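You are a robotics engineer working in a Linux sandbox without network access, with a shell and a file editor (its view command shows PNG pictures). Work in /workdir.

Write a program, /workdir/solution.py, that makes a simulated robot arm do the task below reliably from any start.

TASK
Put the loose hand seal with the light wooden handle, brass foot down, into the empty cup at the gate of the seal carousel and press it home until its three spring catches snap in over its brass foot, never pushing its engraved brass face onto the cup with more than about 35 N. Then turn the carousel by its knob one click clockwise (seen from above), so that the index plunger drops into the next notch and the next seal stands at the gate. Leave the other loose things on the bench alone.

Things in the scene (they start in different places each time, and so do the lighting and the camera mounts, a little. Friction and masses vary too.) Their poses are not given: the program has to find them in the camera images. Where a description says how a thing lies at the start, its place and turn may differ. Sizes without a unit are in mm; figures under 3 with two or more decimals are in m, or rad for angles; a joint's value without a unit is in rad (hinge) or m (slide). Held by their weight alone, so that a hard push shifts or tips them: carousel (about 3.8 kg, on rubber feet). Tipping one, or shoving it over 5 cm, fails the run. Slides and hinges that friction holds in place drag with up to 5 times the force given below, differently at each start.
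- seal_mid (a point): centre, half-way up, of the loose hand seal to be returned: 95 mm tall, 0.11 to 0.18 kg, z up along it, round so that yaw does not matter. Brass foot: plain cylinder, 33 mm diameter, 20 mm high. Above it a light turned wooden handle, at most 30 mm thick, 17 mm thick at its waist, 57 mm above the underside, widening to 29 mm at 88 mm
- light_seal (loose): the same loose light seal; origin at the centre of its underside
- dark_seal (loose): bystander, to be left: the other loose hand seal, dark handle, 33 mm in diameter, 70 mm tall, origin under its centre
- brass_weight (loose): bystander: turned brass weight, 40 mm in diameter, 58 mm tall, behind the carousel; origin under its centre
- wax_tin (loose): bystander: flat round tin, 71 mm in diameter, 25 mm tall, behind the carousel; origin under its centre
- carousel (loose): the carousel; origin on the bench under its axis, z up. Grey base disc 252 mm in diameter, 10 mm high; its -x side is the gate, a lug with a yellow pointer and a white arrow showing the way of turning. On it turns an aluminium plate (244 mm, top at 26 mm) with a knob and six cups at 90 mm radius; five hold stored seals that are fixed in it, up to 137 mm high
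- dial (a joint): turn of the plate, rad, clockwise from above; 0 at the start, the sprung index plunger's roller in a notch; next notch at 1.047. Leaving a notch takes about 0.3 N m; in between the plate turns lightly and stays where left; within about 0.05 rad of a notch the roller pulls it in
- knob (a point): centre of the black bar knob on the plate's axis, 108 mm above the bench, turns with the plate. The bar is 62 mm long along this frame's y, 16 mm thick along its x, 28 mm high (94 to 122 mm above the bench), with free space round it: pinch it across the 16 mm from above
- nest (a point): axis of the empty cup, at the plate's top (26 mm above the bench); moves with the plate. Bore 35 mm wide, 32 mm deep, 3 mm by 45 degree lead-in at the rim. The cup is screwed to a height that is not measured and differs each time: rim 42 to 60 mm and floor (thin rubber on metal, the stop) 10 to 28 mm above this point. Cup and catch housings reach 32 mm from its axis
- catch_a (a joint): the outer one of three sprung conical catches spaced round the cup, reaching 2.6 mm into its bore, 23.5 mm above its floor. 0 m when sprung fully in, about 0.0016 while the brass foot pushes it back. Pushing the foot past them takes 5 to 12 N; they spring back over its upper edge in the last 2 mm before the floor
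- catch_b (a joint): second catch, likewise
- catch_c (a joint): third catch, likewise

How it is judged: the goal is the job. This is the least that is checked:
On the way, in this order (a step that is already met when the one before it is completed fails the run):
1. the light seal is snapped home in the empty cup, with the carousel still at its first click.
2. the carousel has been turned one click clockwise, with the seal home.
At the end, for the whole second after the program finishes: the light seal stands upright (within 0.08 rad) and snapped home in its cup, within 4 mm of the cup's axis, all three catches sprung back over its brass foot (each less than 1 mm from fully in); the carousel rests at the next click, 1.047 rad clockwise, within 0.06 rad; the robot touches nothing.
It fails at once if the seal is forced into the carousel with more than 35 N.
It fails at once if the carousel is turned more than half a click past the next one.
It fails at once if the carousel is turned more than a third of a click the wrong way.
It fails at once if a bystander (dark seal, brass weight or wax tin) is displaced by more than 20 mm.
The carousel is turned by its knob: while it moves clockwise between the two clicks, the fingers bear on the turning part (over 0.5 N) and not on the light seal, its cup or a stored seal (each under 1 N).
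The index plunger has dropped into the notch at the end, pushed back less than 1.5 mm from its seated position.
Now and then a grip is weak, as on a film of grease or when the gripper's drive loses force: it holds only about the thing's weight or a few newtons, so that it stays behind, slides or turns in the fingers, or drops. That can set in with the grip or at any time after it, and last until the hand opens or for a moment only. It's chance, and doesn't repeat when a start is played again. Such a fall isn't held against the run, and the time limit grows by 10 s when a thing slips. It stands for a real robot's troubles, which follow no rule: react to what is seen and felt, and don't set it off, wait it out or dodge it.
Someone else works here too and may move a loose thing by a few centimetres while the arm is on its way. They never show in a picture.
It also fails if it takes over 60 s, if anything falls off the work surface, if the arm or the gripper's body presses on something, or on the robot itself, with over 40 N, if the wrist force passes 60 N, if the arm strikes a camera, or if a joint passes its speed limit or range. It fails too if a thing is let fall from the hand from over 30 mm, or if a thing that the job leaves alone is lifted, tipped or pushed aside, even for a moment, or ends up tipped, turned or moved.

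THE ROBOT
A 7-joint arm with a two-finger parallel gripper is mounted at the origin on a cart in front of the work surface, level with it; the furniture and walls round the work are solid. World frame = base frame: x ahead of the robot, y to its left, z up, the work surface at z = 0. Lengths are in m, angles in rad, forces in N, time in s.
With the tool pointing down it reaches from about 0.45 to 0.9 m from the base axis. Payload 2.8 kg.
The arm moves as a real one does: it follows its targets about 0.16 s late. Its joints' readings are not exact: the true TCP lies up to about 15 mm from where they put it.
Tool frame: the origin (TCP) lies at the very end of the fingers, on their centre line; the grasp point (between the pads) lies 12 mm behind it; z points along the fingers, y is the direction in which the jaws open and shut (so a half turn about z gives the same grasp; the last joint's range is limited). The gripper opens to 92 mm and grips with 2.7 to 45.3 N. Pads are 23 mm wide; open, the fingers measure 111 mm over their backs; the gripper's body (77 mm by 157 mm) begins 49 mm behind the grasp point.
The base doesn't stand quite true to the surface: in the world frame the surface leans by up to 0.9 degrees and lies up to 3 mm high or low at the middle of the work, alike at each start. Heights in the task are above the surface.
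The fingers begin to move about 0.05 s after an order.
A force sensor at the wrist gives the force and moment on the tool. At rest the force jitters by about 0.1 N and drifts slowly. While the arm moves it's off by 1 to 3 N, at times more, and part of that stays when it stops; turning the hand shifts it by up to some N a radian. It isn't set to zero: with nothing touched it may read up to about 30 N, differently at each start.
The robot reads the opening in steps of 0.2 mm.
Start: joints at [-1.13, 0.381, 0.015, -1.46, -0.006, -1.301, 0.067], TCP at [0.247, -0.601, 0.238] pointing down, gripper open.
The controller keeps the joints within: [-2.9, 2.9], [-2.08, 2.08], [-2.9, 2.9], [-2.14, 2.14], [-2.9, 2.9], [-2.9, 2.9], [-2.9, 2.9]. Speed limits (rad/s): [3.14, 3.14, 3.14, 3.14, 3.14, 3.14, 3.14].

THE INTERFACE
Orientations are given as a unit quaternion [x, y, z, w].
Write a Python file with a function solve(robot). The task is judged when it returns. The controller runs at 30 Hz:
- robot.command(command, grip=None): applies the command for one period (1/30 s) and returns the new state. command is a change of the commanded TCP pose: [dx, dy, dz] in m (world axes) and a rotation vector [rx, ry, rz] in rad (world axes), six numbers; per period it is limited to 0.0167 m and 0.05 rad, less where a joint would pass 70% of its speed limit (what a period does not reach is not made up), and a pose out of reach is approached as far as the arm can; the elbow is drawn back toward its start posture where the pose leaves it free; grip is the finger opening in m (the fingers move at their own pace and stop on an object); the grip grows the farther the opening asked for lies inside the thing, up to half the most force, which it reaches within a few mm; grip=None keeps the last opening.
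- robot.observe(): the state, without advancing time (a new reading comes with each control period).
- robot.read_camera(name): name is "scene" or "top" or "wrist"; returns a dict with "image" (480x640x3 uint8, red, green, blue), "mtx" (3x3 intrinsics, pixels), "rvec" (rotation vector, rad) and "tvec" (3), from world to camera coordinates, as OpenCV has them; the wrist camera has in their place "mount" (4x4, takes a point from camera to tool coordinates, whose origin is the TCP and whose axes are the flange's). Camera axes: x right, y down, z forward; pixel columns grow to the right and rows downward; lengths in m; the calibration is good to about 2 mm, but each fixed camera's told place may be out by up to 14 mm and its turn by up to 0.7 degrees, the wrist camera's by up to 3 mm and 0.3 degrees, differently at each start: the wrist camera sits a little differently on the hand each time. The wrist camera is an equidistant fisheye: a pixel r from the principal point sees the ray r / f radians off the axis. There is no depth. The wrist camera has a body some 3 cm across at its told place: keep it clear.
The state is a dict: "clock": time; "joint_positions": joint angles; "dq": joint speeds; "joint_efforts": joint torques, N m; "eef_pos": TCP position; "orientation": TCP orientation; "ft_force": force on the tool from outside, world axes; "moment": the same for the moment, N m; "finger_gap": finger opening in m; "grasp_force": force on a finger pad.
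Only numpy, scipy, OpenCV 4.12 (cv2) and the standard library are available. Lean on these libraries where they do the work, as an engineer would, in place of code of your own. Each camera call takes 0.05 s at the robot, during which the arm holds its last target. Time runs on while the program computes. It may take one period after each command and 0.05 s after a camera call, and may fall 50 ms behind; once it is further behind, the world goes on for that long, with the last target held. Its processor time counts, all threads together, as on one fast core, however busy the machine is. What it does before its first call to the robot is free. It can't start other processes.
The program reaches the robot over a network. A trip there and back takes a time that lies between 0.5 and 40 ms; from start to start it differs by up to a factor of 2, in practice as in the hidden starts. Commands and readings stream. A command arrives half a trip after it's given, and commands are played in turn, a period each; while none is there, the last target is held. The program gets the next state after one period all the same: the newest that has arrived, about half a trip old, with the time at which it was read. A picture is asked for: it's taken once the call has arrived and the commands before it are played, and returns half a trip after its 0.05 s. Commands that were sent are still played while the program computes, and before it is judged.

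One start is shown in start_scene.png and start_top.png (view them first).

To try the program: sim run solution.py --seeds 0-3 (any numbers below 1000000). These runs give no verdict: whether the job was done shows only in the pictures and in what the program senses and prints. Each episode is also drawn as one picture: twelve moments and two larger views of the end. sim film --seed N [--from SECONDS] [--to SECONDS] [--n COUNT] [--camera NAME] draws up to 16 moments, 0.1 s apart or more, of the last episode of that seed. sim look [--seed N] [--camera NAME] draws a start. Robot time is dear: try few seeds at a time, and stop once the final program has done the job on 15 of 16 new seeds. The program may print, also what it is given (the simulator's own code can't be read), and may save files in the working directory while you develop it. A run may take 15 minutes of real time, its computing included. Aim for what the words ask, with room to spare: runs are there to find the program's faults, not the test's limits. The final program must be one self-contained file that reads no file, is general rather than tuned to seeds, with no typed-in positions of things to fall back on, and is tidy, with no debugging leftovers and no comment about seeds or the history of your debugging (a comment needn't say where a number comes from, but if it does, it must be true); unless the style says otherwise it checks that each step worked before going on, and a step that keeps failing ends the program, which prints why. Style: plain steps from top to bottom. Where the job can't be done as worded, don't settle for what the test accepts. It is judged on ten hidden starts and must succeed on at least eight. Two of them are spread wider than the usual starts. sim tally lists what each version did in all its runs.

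View /workdir/start_scene.png

View /workdir/start_top.png

```bash
cd /workdir; ls -la; sim --help; nproc; python3 -c "import cv2,scipy,numpy;print(cv2.__version__,scipy.__version__,numpy.__version__)"
```

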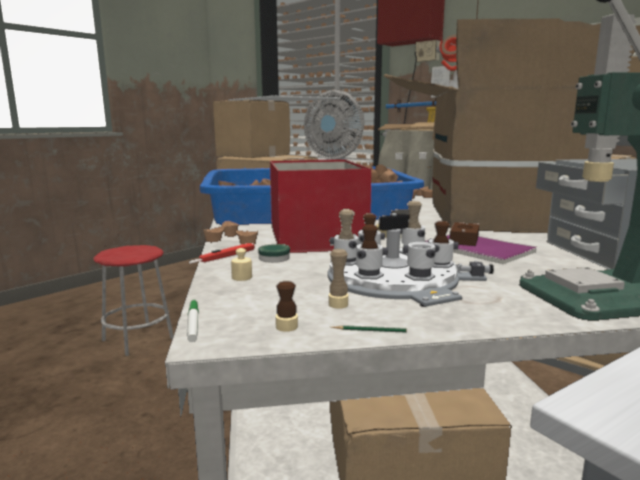

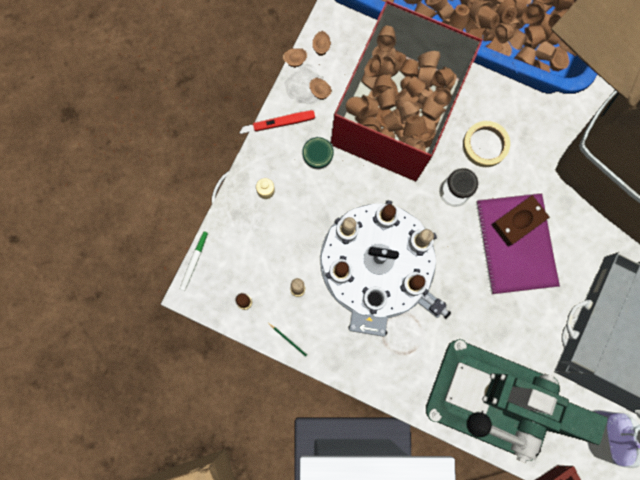

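```text
total 820
drwxr-xr-x  3 agent agent   4096 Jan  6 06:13 .
drwxr-xr-x 23 root  root    4096 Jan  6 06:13 ..
drwxr-xr-x  2 agent agent   4096 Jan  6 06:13 pics
-rw-r--r--  1 agent agent 317737 Jan  1  1970 start_scene.png
-rw-r--r--  1 agent agent 504188 Jan  1  1970 start_top.png
usage: sim [-h] {run,look,film,tally} ...

positional arguments:
  {run,look,film,tally}

options:
  -h, --help            show this help message and exit
4
4.12.0 1.16.1 2.3.5
```

```bash
cd /workdir; for c in run look film tally; do sim $c --help; done; for s in 0 1 2 3; do sim look --seed $s --camera top; done; sim look --seed 0 --camera wrist; ls pics
```

```text
usage: sim run [-h] [--seeds SEEDS] [--film] program

positional arguments:
  program

options:
  -h, --help     show this help message and exit
  --seeds SEEDS
  --film
usage: sim look [-h] [--seed SEED] [--camera CAMERA]

options:
  -h, --help       show this help message and exit
  --seed SEED
  --camera CAMERA
usage: sim film [-h] [--seed SEED] [--from START] [--to STOP] [--n N]
                [--camera CAMERA]

options:
  -h, --help       show this help message and exit
  --seed SEED
  --from START
  --to STOP
  --n N
  --camera CAMERA
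usage: sim tally [-h] [program]

positional arguments:
  program

options:
  -h, --help  show this help message and exit
picture: /workdir/pics/look_1.png
picture: /workdir/pics/look_2.png
picture: /workdir/pics/look_3.png
picture: /workdir/pics/look_4.png
picture: /workdir/pics/look_5.png
look_1.png
look_2.png
look_3.png
look_4.png
look_5.png
```

```bash
cd /workdir; cat > probe.py <<'E'
import numpy as np, pickle, cv2, time
def solve(robot):
    s=robot.observe(); print(s)
    d={}
    for n in ("scene","top","wrist"):
        c=robot.read_camera(n); d[n]=c
        print(n,{k:v for k,v in c.items() if k!="image"})
        if n!="wrist":
            R=cv2.Rodrigues(np.array(c["rvec"],float))[0]; print("pos",-R.T@np.array(c["tvec"]).ravel(), R)
    d["s"]=s
    pickle.dump(d,open("data/p_%d.pkl"%(time.time()*1000),"wb"))
E
mkdir -p data; sim run probe.py --seeds 0-1; ls data; python3 -c "
import cv2,numpy as np
I=[cv2.imread('pics/look_%d.png'%i) for i in range(1,6)]
print([i.shape for i in I])
cv2.imwrite('m.png',np.vstack([np.hstack(I[:2]),np.hstack(I[2:4])]))"
```

View /workdir/m.png

View /workdir/pics/look_5.png

```text
seed 0: ran (1.46 s)
  peaks (forces smoothed over 0.04 s; joint_speed as a share of its limit): {'wrist_N': 0.22, 'joint_speed': 0.0}
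  printed:
    {'clock': 0.0, 'joint_positions': array([-1.12761057,  0.38367908,  0.01771033, -1.45999361, -0.00577394,
           -1.30356508,  0.06812599]), 'dq': array([ 0.0003585 , -0.00076785,  0.0015381 ,  0.00060858,  0.005976  ,
            0.00275105,  0.00128083]), 'joint_efforts': array([ -0.50760333, -20.71211569,  -1.10745672,  12.12726617,
            -0.83963879,  -0.07737792,   0.06092566]), 'eef_pos': array([ 0.24926747, -0.59963829,  0.23653751]), 'orientation': array([ 0.83156134, -0.55542565, -0.0021563 , -0.00185289]), 'ft_force': array([ 2.66338693,  4.87299836, -8.14657746]), 'moment': array([ 0.1549626 , -0.01211215,  0.04116579]), 'grasp_force': 0.0, 'finger_gap': 0.09155999999999999}
    scene {'mtx': array([[480.37796732,   0.        , 321.8023108 ],
           [  0.        , 480.37796732, 239.86683348],
           [  0.        ,   0.        ,   1.        ]]), 'rvec': array([ 0.9576854 , -1.86156062,  1.40550686]), 'tvec': array([0.4259233 , 0.17088593, 0.47110613])}
    pos [-0.11626672  0.57238441  0.30234381] [[-0.55218111 -0.83250827 -0.04501111]
     [-0.18468877  0.17478891 -0.9671292 ]
     [ 0.8130105  -0.52571743 -0.25027007]]
    top {'mtx': array([[654.4000017 ,   0.        , 311.84947546],
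           [  0.        , 654.4000017 , 233.7655734 ],
           [  0.        ,   0.        ,   1.        ]]), 'rvec': array([ 2.11171209, -2.12080633,  0.18787871]), 'tvec': array([0.15990949, 0.62950098, 1.2872941 ])}
    pos [0.37608206 0.14090871 1.38480167] [[-0.00307098 -0.99991213 -0.01289587]
     [-0.98207287  0.00544628 -0.18842295]
     [ 0.18847663  0.01208604 -0.9820033 ]]
    wrist {'mtx': array([[371.64829954,   0.        , 321.24728531],
           [  0.        , 371.64829954, 241.91539291],
           [  0.        ,   0.        ,   1.        ]]), 'mount': array([[ 7.12363185e-04, -9.65968081e-01, -2.58660316e-01,
             6.82317872e-02],
           [ 9.99999745e-01,  6.73596282e-04,  2.38500039e-04,
             5.80629441e-03],
           [-5.61507974e-05, -2.58660420e-01,  9.65968314e-01,
            -1.43406854e-01],
           [ 0.00000000e+00,  0.00000000e+00,  0.00000000e+00,
             1.00000000e+00]])}
seed 1: ran (1.46 s)
  peaks (forces smoothed over 0.04 s; joint_speed as a share of its limit): {'wrist_N': 0.22, 'joint_speed': 0.0}
  printed:
    {'clock': 0.0, 'joint_positions': array([-1.12759929,  0.38368942,  0.01769459, -1.46000484, -0.00577075,
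           -1.30353524,  0.06810369]), 'dq': array([ 0.00057343, -0.00022202,  0.00434221,  0.00188006,  0.00616049,
            0.00163543,  0.00170191]), 'joint_efforts': array([ -0.49981258, -20.65414513,  -1.07958816,  12.19627366,
            -0.78799933,  -0.05511316,   0.060018  ]), 'eef_pos': array([ 0.24926795, -0.59964157,  0.23652601]), 'orientation': array([ 0.8315664 , -0.5554181 , -0.00215338, -0.00184975]), 'ft_force': array([ 0.65769785, -4.8209885 , -2.10543809]), 'moment': array([ 0.01493491, -0.00910965,  0.00491178]), 'grasp_force': 0.0, 'finger_gap': 0.09155999999999999}
    scene {'mtx': array([[480.37796732,   0.        , 321.8023108 ],
           [  0.        , 480.37796732, 239.86683348],
           [  0.        ,   0.        ,   1.        ]]), 'rvec': array([ 1.00734577, -1.83145806,  1.39819497]), 'tvec': array([0.46365791, 0.1796569 , 0.45010763])}
    pos [-0.09660875  0.59317586  0.29776044] [[-0.51946428 -0.85415182 -0.02411489]
     [-0.20185798  0.15008752 -0.96784663]
     [ 0.8303073  -0.49789397 -0.25038247]]
    top {'mtx': array([[654.4000017 ,   0.        , 311.84947546],
           [  0.        , 654.4000017 , 233.7655734 ],
           [  0.        ,   0.        ,   1.        ]]), 'rvec': array([ 2.10675938, -2.14952441,  0.16100395]), 'tvec': array([0.16261325, 0.58444853, 1.29269978])}
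    pos [0.36602324 0.13339723 1.37380058] [[-0.01873818 -0.99969148 -0.01630409]
     [-0.98610807  0.02117051 -0.16475036]
     [ 0.1650447   0.01299047 -0.98620053]]
    wrist {'mtx': array([[371.64829954,   0.        , 321.24728531],
           [  0.        , 371.64829954, 241.91539291],
           [  0.        ,   0.        ,   1.        ]]), 'mount': array([[ 7.12363185e-04, -9.65968081e-01, -2.58660316e-01,
             6.82316798e-02],
           [ 9.99999745e-01,  6.73596282e-04,  2.38500039e-04,
             5.80760580e-03],
           [-5.61507974e-05, -2.58660420e-01,  9.65968314e-01,
            -1.43409028e-01],
           [ 0.00000000e+00,  0.00000000e+00,  0.00000000e+00,
             1.00000000e+00]])}
2 run
p_1799216086002.pkl
p_1799216086085.pkl
[(480, 640, 3), (480, 640, 3), (480, 640, 3), (480, 640, 3), (480, 640, 3)]
```

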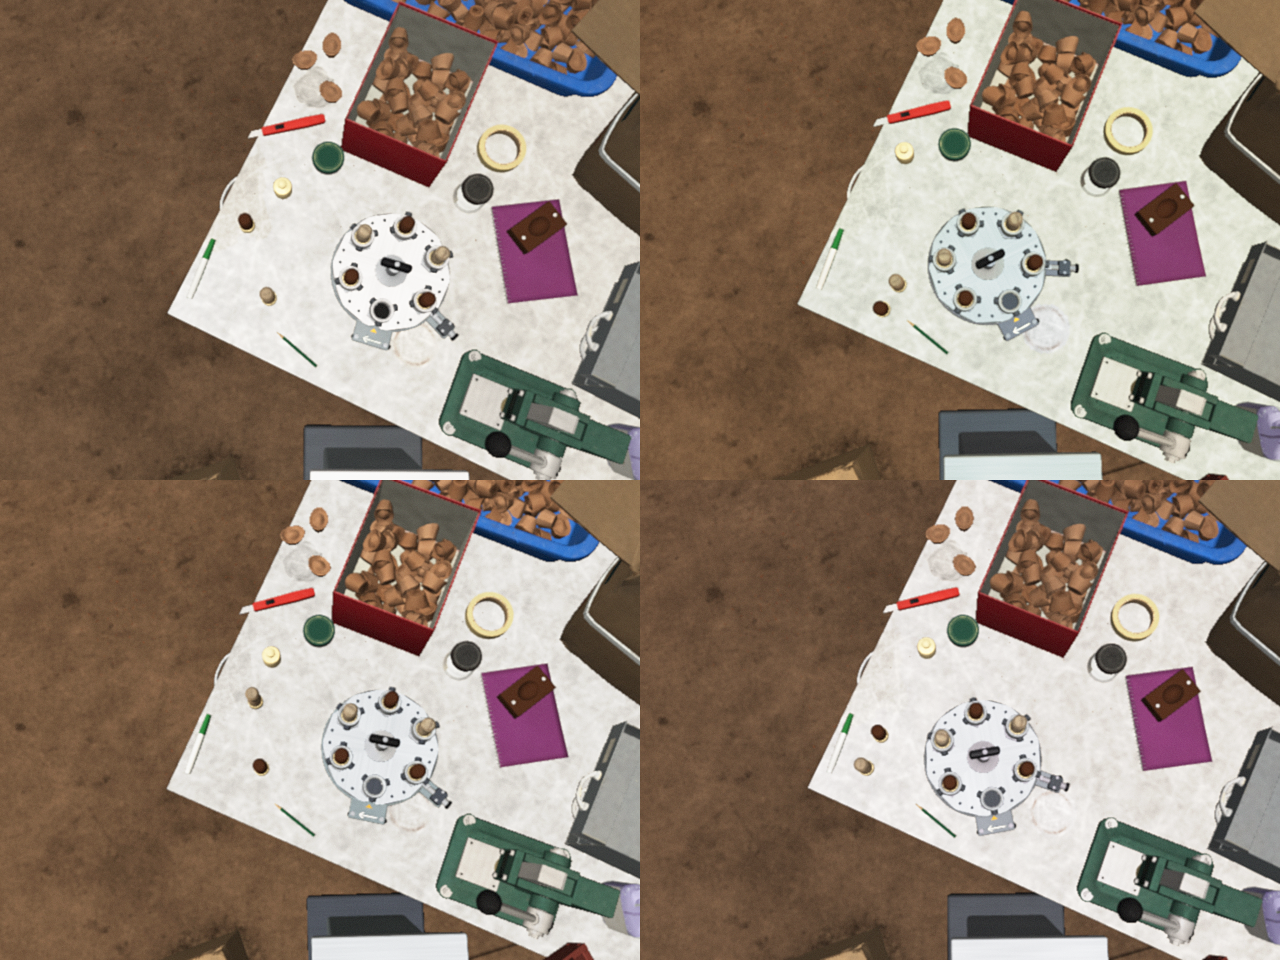

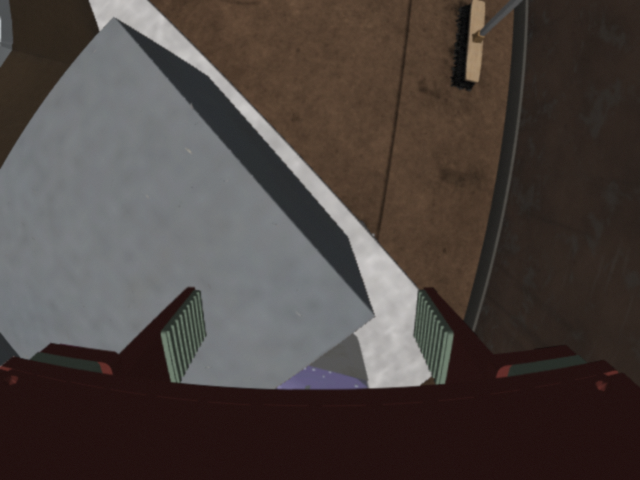

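```bash
cd /workdir; ls pics; python3 -c "
import cv2,numpy as np,pickle,glob
d=pickle.load(open(sorted(glob.glob('data/p_*'))[0],'rb'))
c=d['top']
xs=np.arange(1.0,-0.1,-0.001); ys=np.arange(0.6,-0.7,-0.001)
Y,X=np.meshgrid(ys,xs)
P=np.stack([X,Y,0*X],-1).reshape(-1,3)
uv=cv2.projectPoints(P,c['rvec'],c['tvec'],c['mtx'],None)[0].reshape(X.shape+(2,)).astype('f4')
I=cv2.remap(c['image'],uv[...,0],uv[...,1],cv2.INTER_CUBIC)[...,::-1].copy()
for x in range(0,11):
  cv2.line(I,(0,1000-x*100),(1300,1000-x*100),(255,255,0),1); cv2.putText(I,'%.1f'%(x/10),(0,1000-x*100),0,.5,(0,255,255))
for y in range(-7,7):
  cv2.line(I,(600-y*100,0),(600-y*100,1100),(255,255,0),1); cv2.putText(I,'%.1f'%(y/10),(600-y*100,20),0,.5,(0,255,255))
cv2.imwrite('m.png',I)
cv2.imwrite('m2.png',cv2.resize(d['scene']['image'][...,::-1],None,fx=2,fy=2,interpolation=cv2.INTER_CUBIC))
"
```

View /workdir/m.png

View /workdir/m2.png

```text
look_1.png
look_2.png
look_3.png
look_4.png
look_5.png
```

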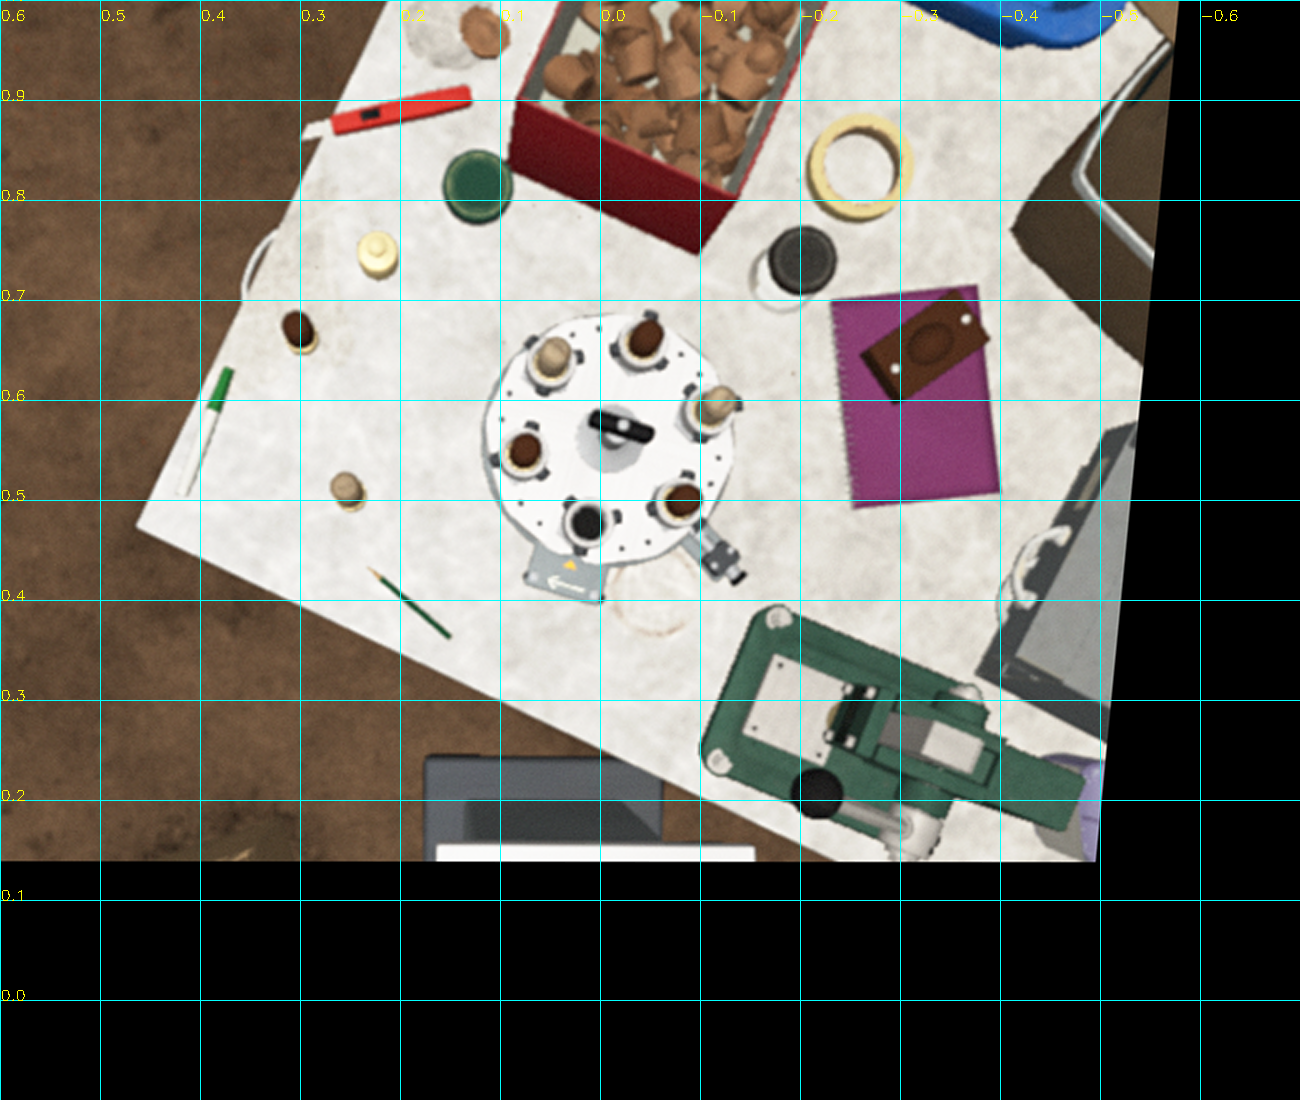

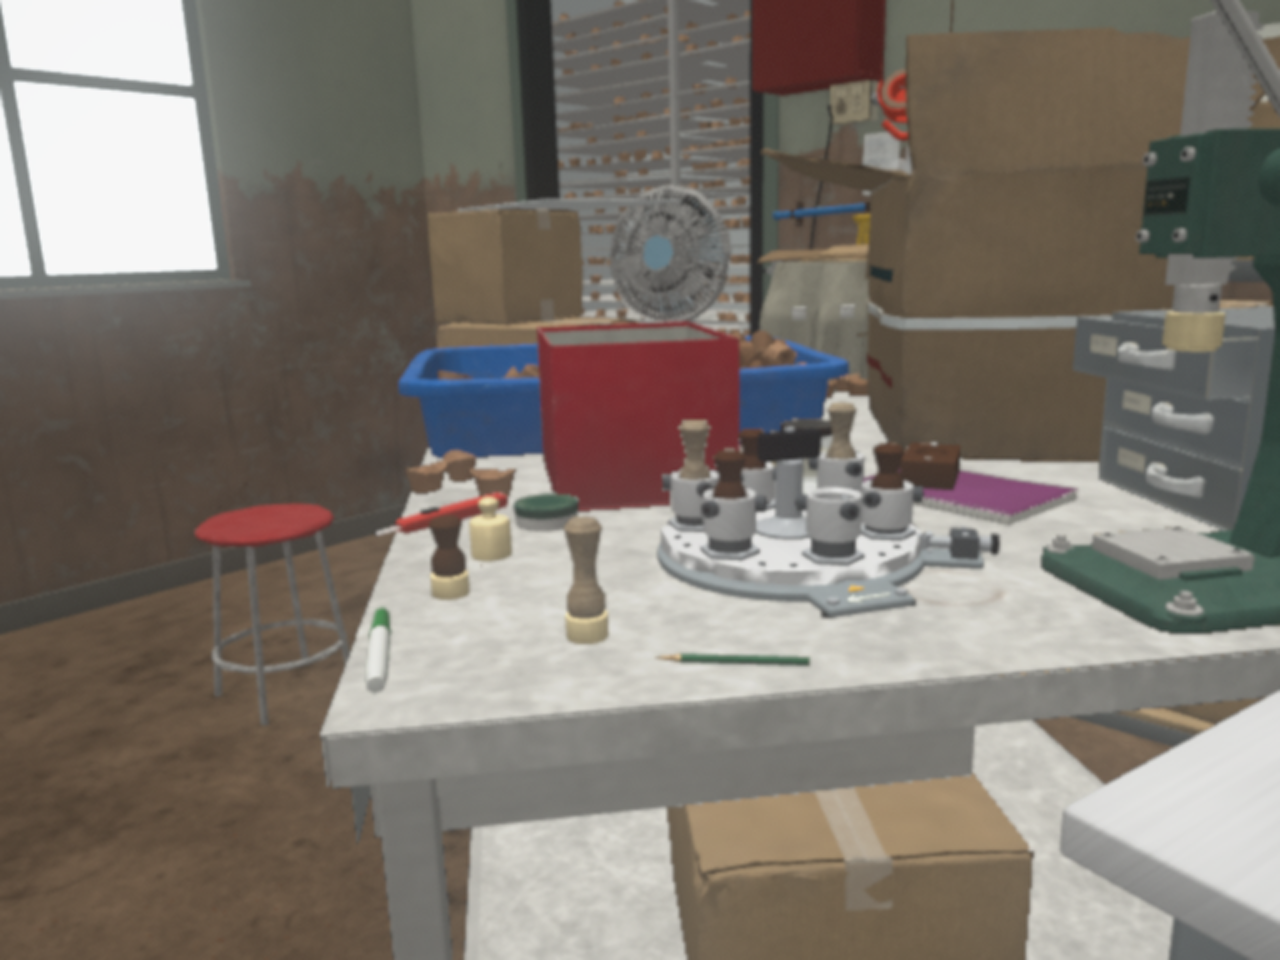

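```bash
cd /workdir; cat > probe2.py <<'E'
import numpy as np, pickle, cv2, time
from scipy.spatial.transform import Rotation as Rot
def down(yaw): return Rot.from_euler('z',yaw)*Rot.from_euler('x',np.pi)
def solve(robot):
    s=robot.observe(); log=[]; pics=[]
    st={'p':s['eef_pos'].copy(),'R':Rot.from_quat(s['orientation']),'s':s}
    def step(p,R,g=None):
        st['s']=robot.command(np.r_[p-st['p'],(R*st['R'].inv()).as_rotvec()],g); st['p']=np.array(p); st['R']=R
        log.append((st['p'],R.as_quat(),st['s']))
    def move(p,yaw,T,g=None):
        p0,R0=st['p'],st['R']; d=(down(yaw)*R0.inv()).as_rotvec(); n=int(T*30)
        for i in range(1,n+1):
            u=i/n; u=u*u*(3-2*u); step(p0+u*(np.array(p)-p0),Rot.from_rotvec(u*d)*R0,g)
    def shot(names=('wrist',)):
        for i in range(15): step(st['p'],st['R'])
        for n in names:
            c=robot.read_camera(n); pics.append((n,c,robot.observe()))
        s=st['s']; print(round(s['clock'],2),st['p'],(s['eef_pos']-st['p']).round(4),(Rot.from_quat(s['orientation'])*st['R'].inv()).as_rotvec().round(4),s['ft_force'].round(1),s['joint_positions'].round(2))
    shot(('top','scene'))
    a0=np.arctan2(st['p'][1],st['p'][0])
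    move([.62*np.cos(a0),.62*np.sin(a0),.36],a0,0.8)
    for i in range(1,76):
        u=i/75; u=u*u*(3-2*u); a=a0*(1-u); r=.62-.1*u**3
        step(np.array([r*np.cos(a),r*np.sin(a),.36]),down(a))
    shot()
    move([.52,0,.25],0,1); shot()
    move([.48,.01,.19],0,1); shot(('wrist','top','scene'))
    move([.48,.01,.16],0,.5,0.029); shot()
    move([.56,-.01,.19],1.3,1.5,.045); shot()
    move([.56,-.01,.16],1.3,.7); shot()
    move([.52,.15,.25],0.2,1.5,.09); shot()
    move([.505,.25,.18],0.4,1.); shot()
    move([.505,.25,.125],0.4,1.); shot()
    pickle.dump((log,pics),open("data/e_%d.pkl"%(time.time()*1000),"wb"))
E
sim run probe2.py --seeds 0 --film; python3 -c "
import cv2,numpy as np,pickle,glob
log,pics=pickle.load(open(sorted(glob.glob('data/e_*'))[-1],'rb'))
I=[c['image'][...,::-1] for n,c,s in pics[2:]]
I+= [I[0]*0]*(12-len(I))
cv2.imwrite('m.png',np.vstack([np.hstack(I[i:i+3]) for i in (0,3)]))
cv2.imwrite('m2.png',np.vstack([np.hstack(I[i:i+3]) for i in (6,9)]))"; ls pics
```

View /workdir/m.png

View /workdir/m2.png

```text
seed 0: ran (18.47 s)
  peaks (forces smoothed over 0.04 s; joint_speed as a share of its limit): {'wrist_N': 1.29, 'joint_speed': 0.45}
  printed:
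    0.5 [ 0.24926747 -0.59963829  0.23653751] [-0.     -0.0001  0.    ] [-0.0001  0.     -0.    ] [ 2.5  4.6 -8.2] [-1.13  0.38  0.02 -1.46 -0.01 -1.3   0.07]
    4.4 [ 0.52 -0.    0.36] [-0.0035 -0.002   0.0013] [-0.0014 -0.0041 -0.0039] [ 1.6  4.9 -8.4] [-0.19  0.03  0.28 -1.63 -0.01 -1.48  0.09]
    5.96 [0.52 0.   0.25] [-0.0033 -0.002   0.001 ] [-0.0019 -0.0035 -0.0032] [ 2.1  4.8 -8.3] [-0.05  0.09  0.13 -1.79 -0.01 -1.25  0.09]
    7.51 [0.48 0.01 0.19] [-0.003  -0.0017  0.0024] [-0.0007 -0.0061 -0.0038] [ 1.9  5.  -8.3] [ 0.07  0.07  0.04 -1.95 -0.   -1.12  0.11]
    8.67 [0.48 0.01 0.16] [-0.0027 -0.0016  0.0017] [-0.0008 -0.0047 -0.0032] [ 1.7  4.3 -8.1] [ 0.11  0.11 -0.   -1.98 -0.   -1.05  0.11]
    10.72 [ 0.56 -0.01  0.19] [-0.0024 -0.0021  0.0018] [ 0.0044 -0.0018 -0.0027] [ 2.   4.  -7.8] [ 0.01  0.23  0.05 -1.76 -0.01 -1.15 -1.24]
    11.97 [ 0.56 -0.01  0.16] [-0.0027 -0.0016  0.0017] [ 0.0052 -0.0015 -0.0032] [ 2.1  4.2 -8.2] [ 0.04  0.26  0.01 -1.79  0.   -1.09 -1.25]
    14.02 [0.52 0.15 0.25] [-0.0023 -0.0011  0.0015] [ 0.0008 -0.0053 -0.0036] [ 1.6  4.7 -8. ] [ 0.38  0.16 -0.02 -1.72  0.   -1.26  0.16]
    15.57 [0.505 0.25  0.18 ] [-0.0027 -0.002   0.0014] [ 0.0005 -0.0049 -0.0027] [ 1.9  4.2 -8.3] [ 0.51  0.24  0.03 -1.77 -0.01 -1.13  0.14]
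    17.12 [0.505 0.25  0.125] [-0.0025 -0.0017  0.0018] [ 0.0014 -0.0051 -0.0032] [ 1.8  4.5 -7.9] [ 0.54  0.3  -0.   -1.82 -0.   -1.01  0.14]
seed 0 drawn, picture: /workdir/pics/film_3_0.png
1 run
film_3_0.png
look_1.png
look_2.png
look_3.png
look_4.png
look_5.png
```

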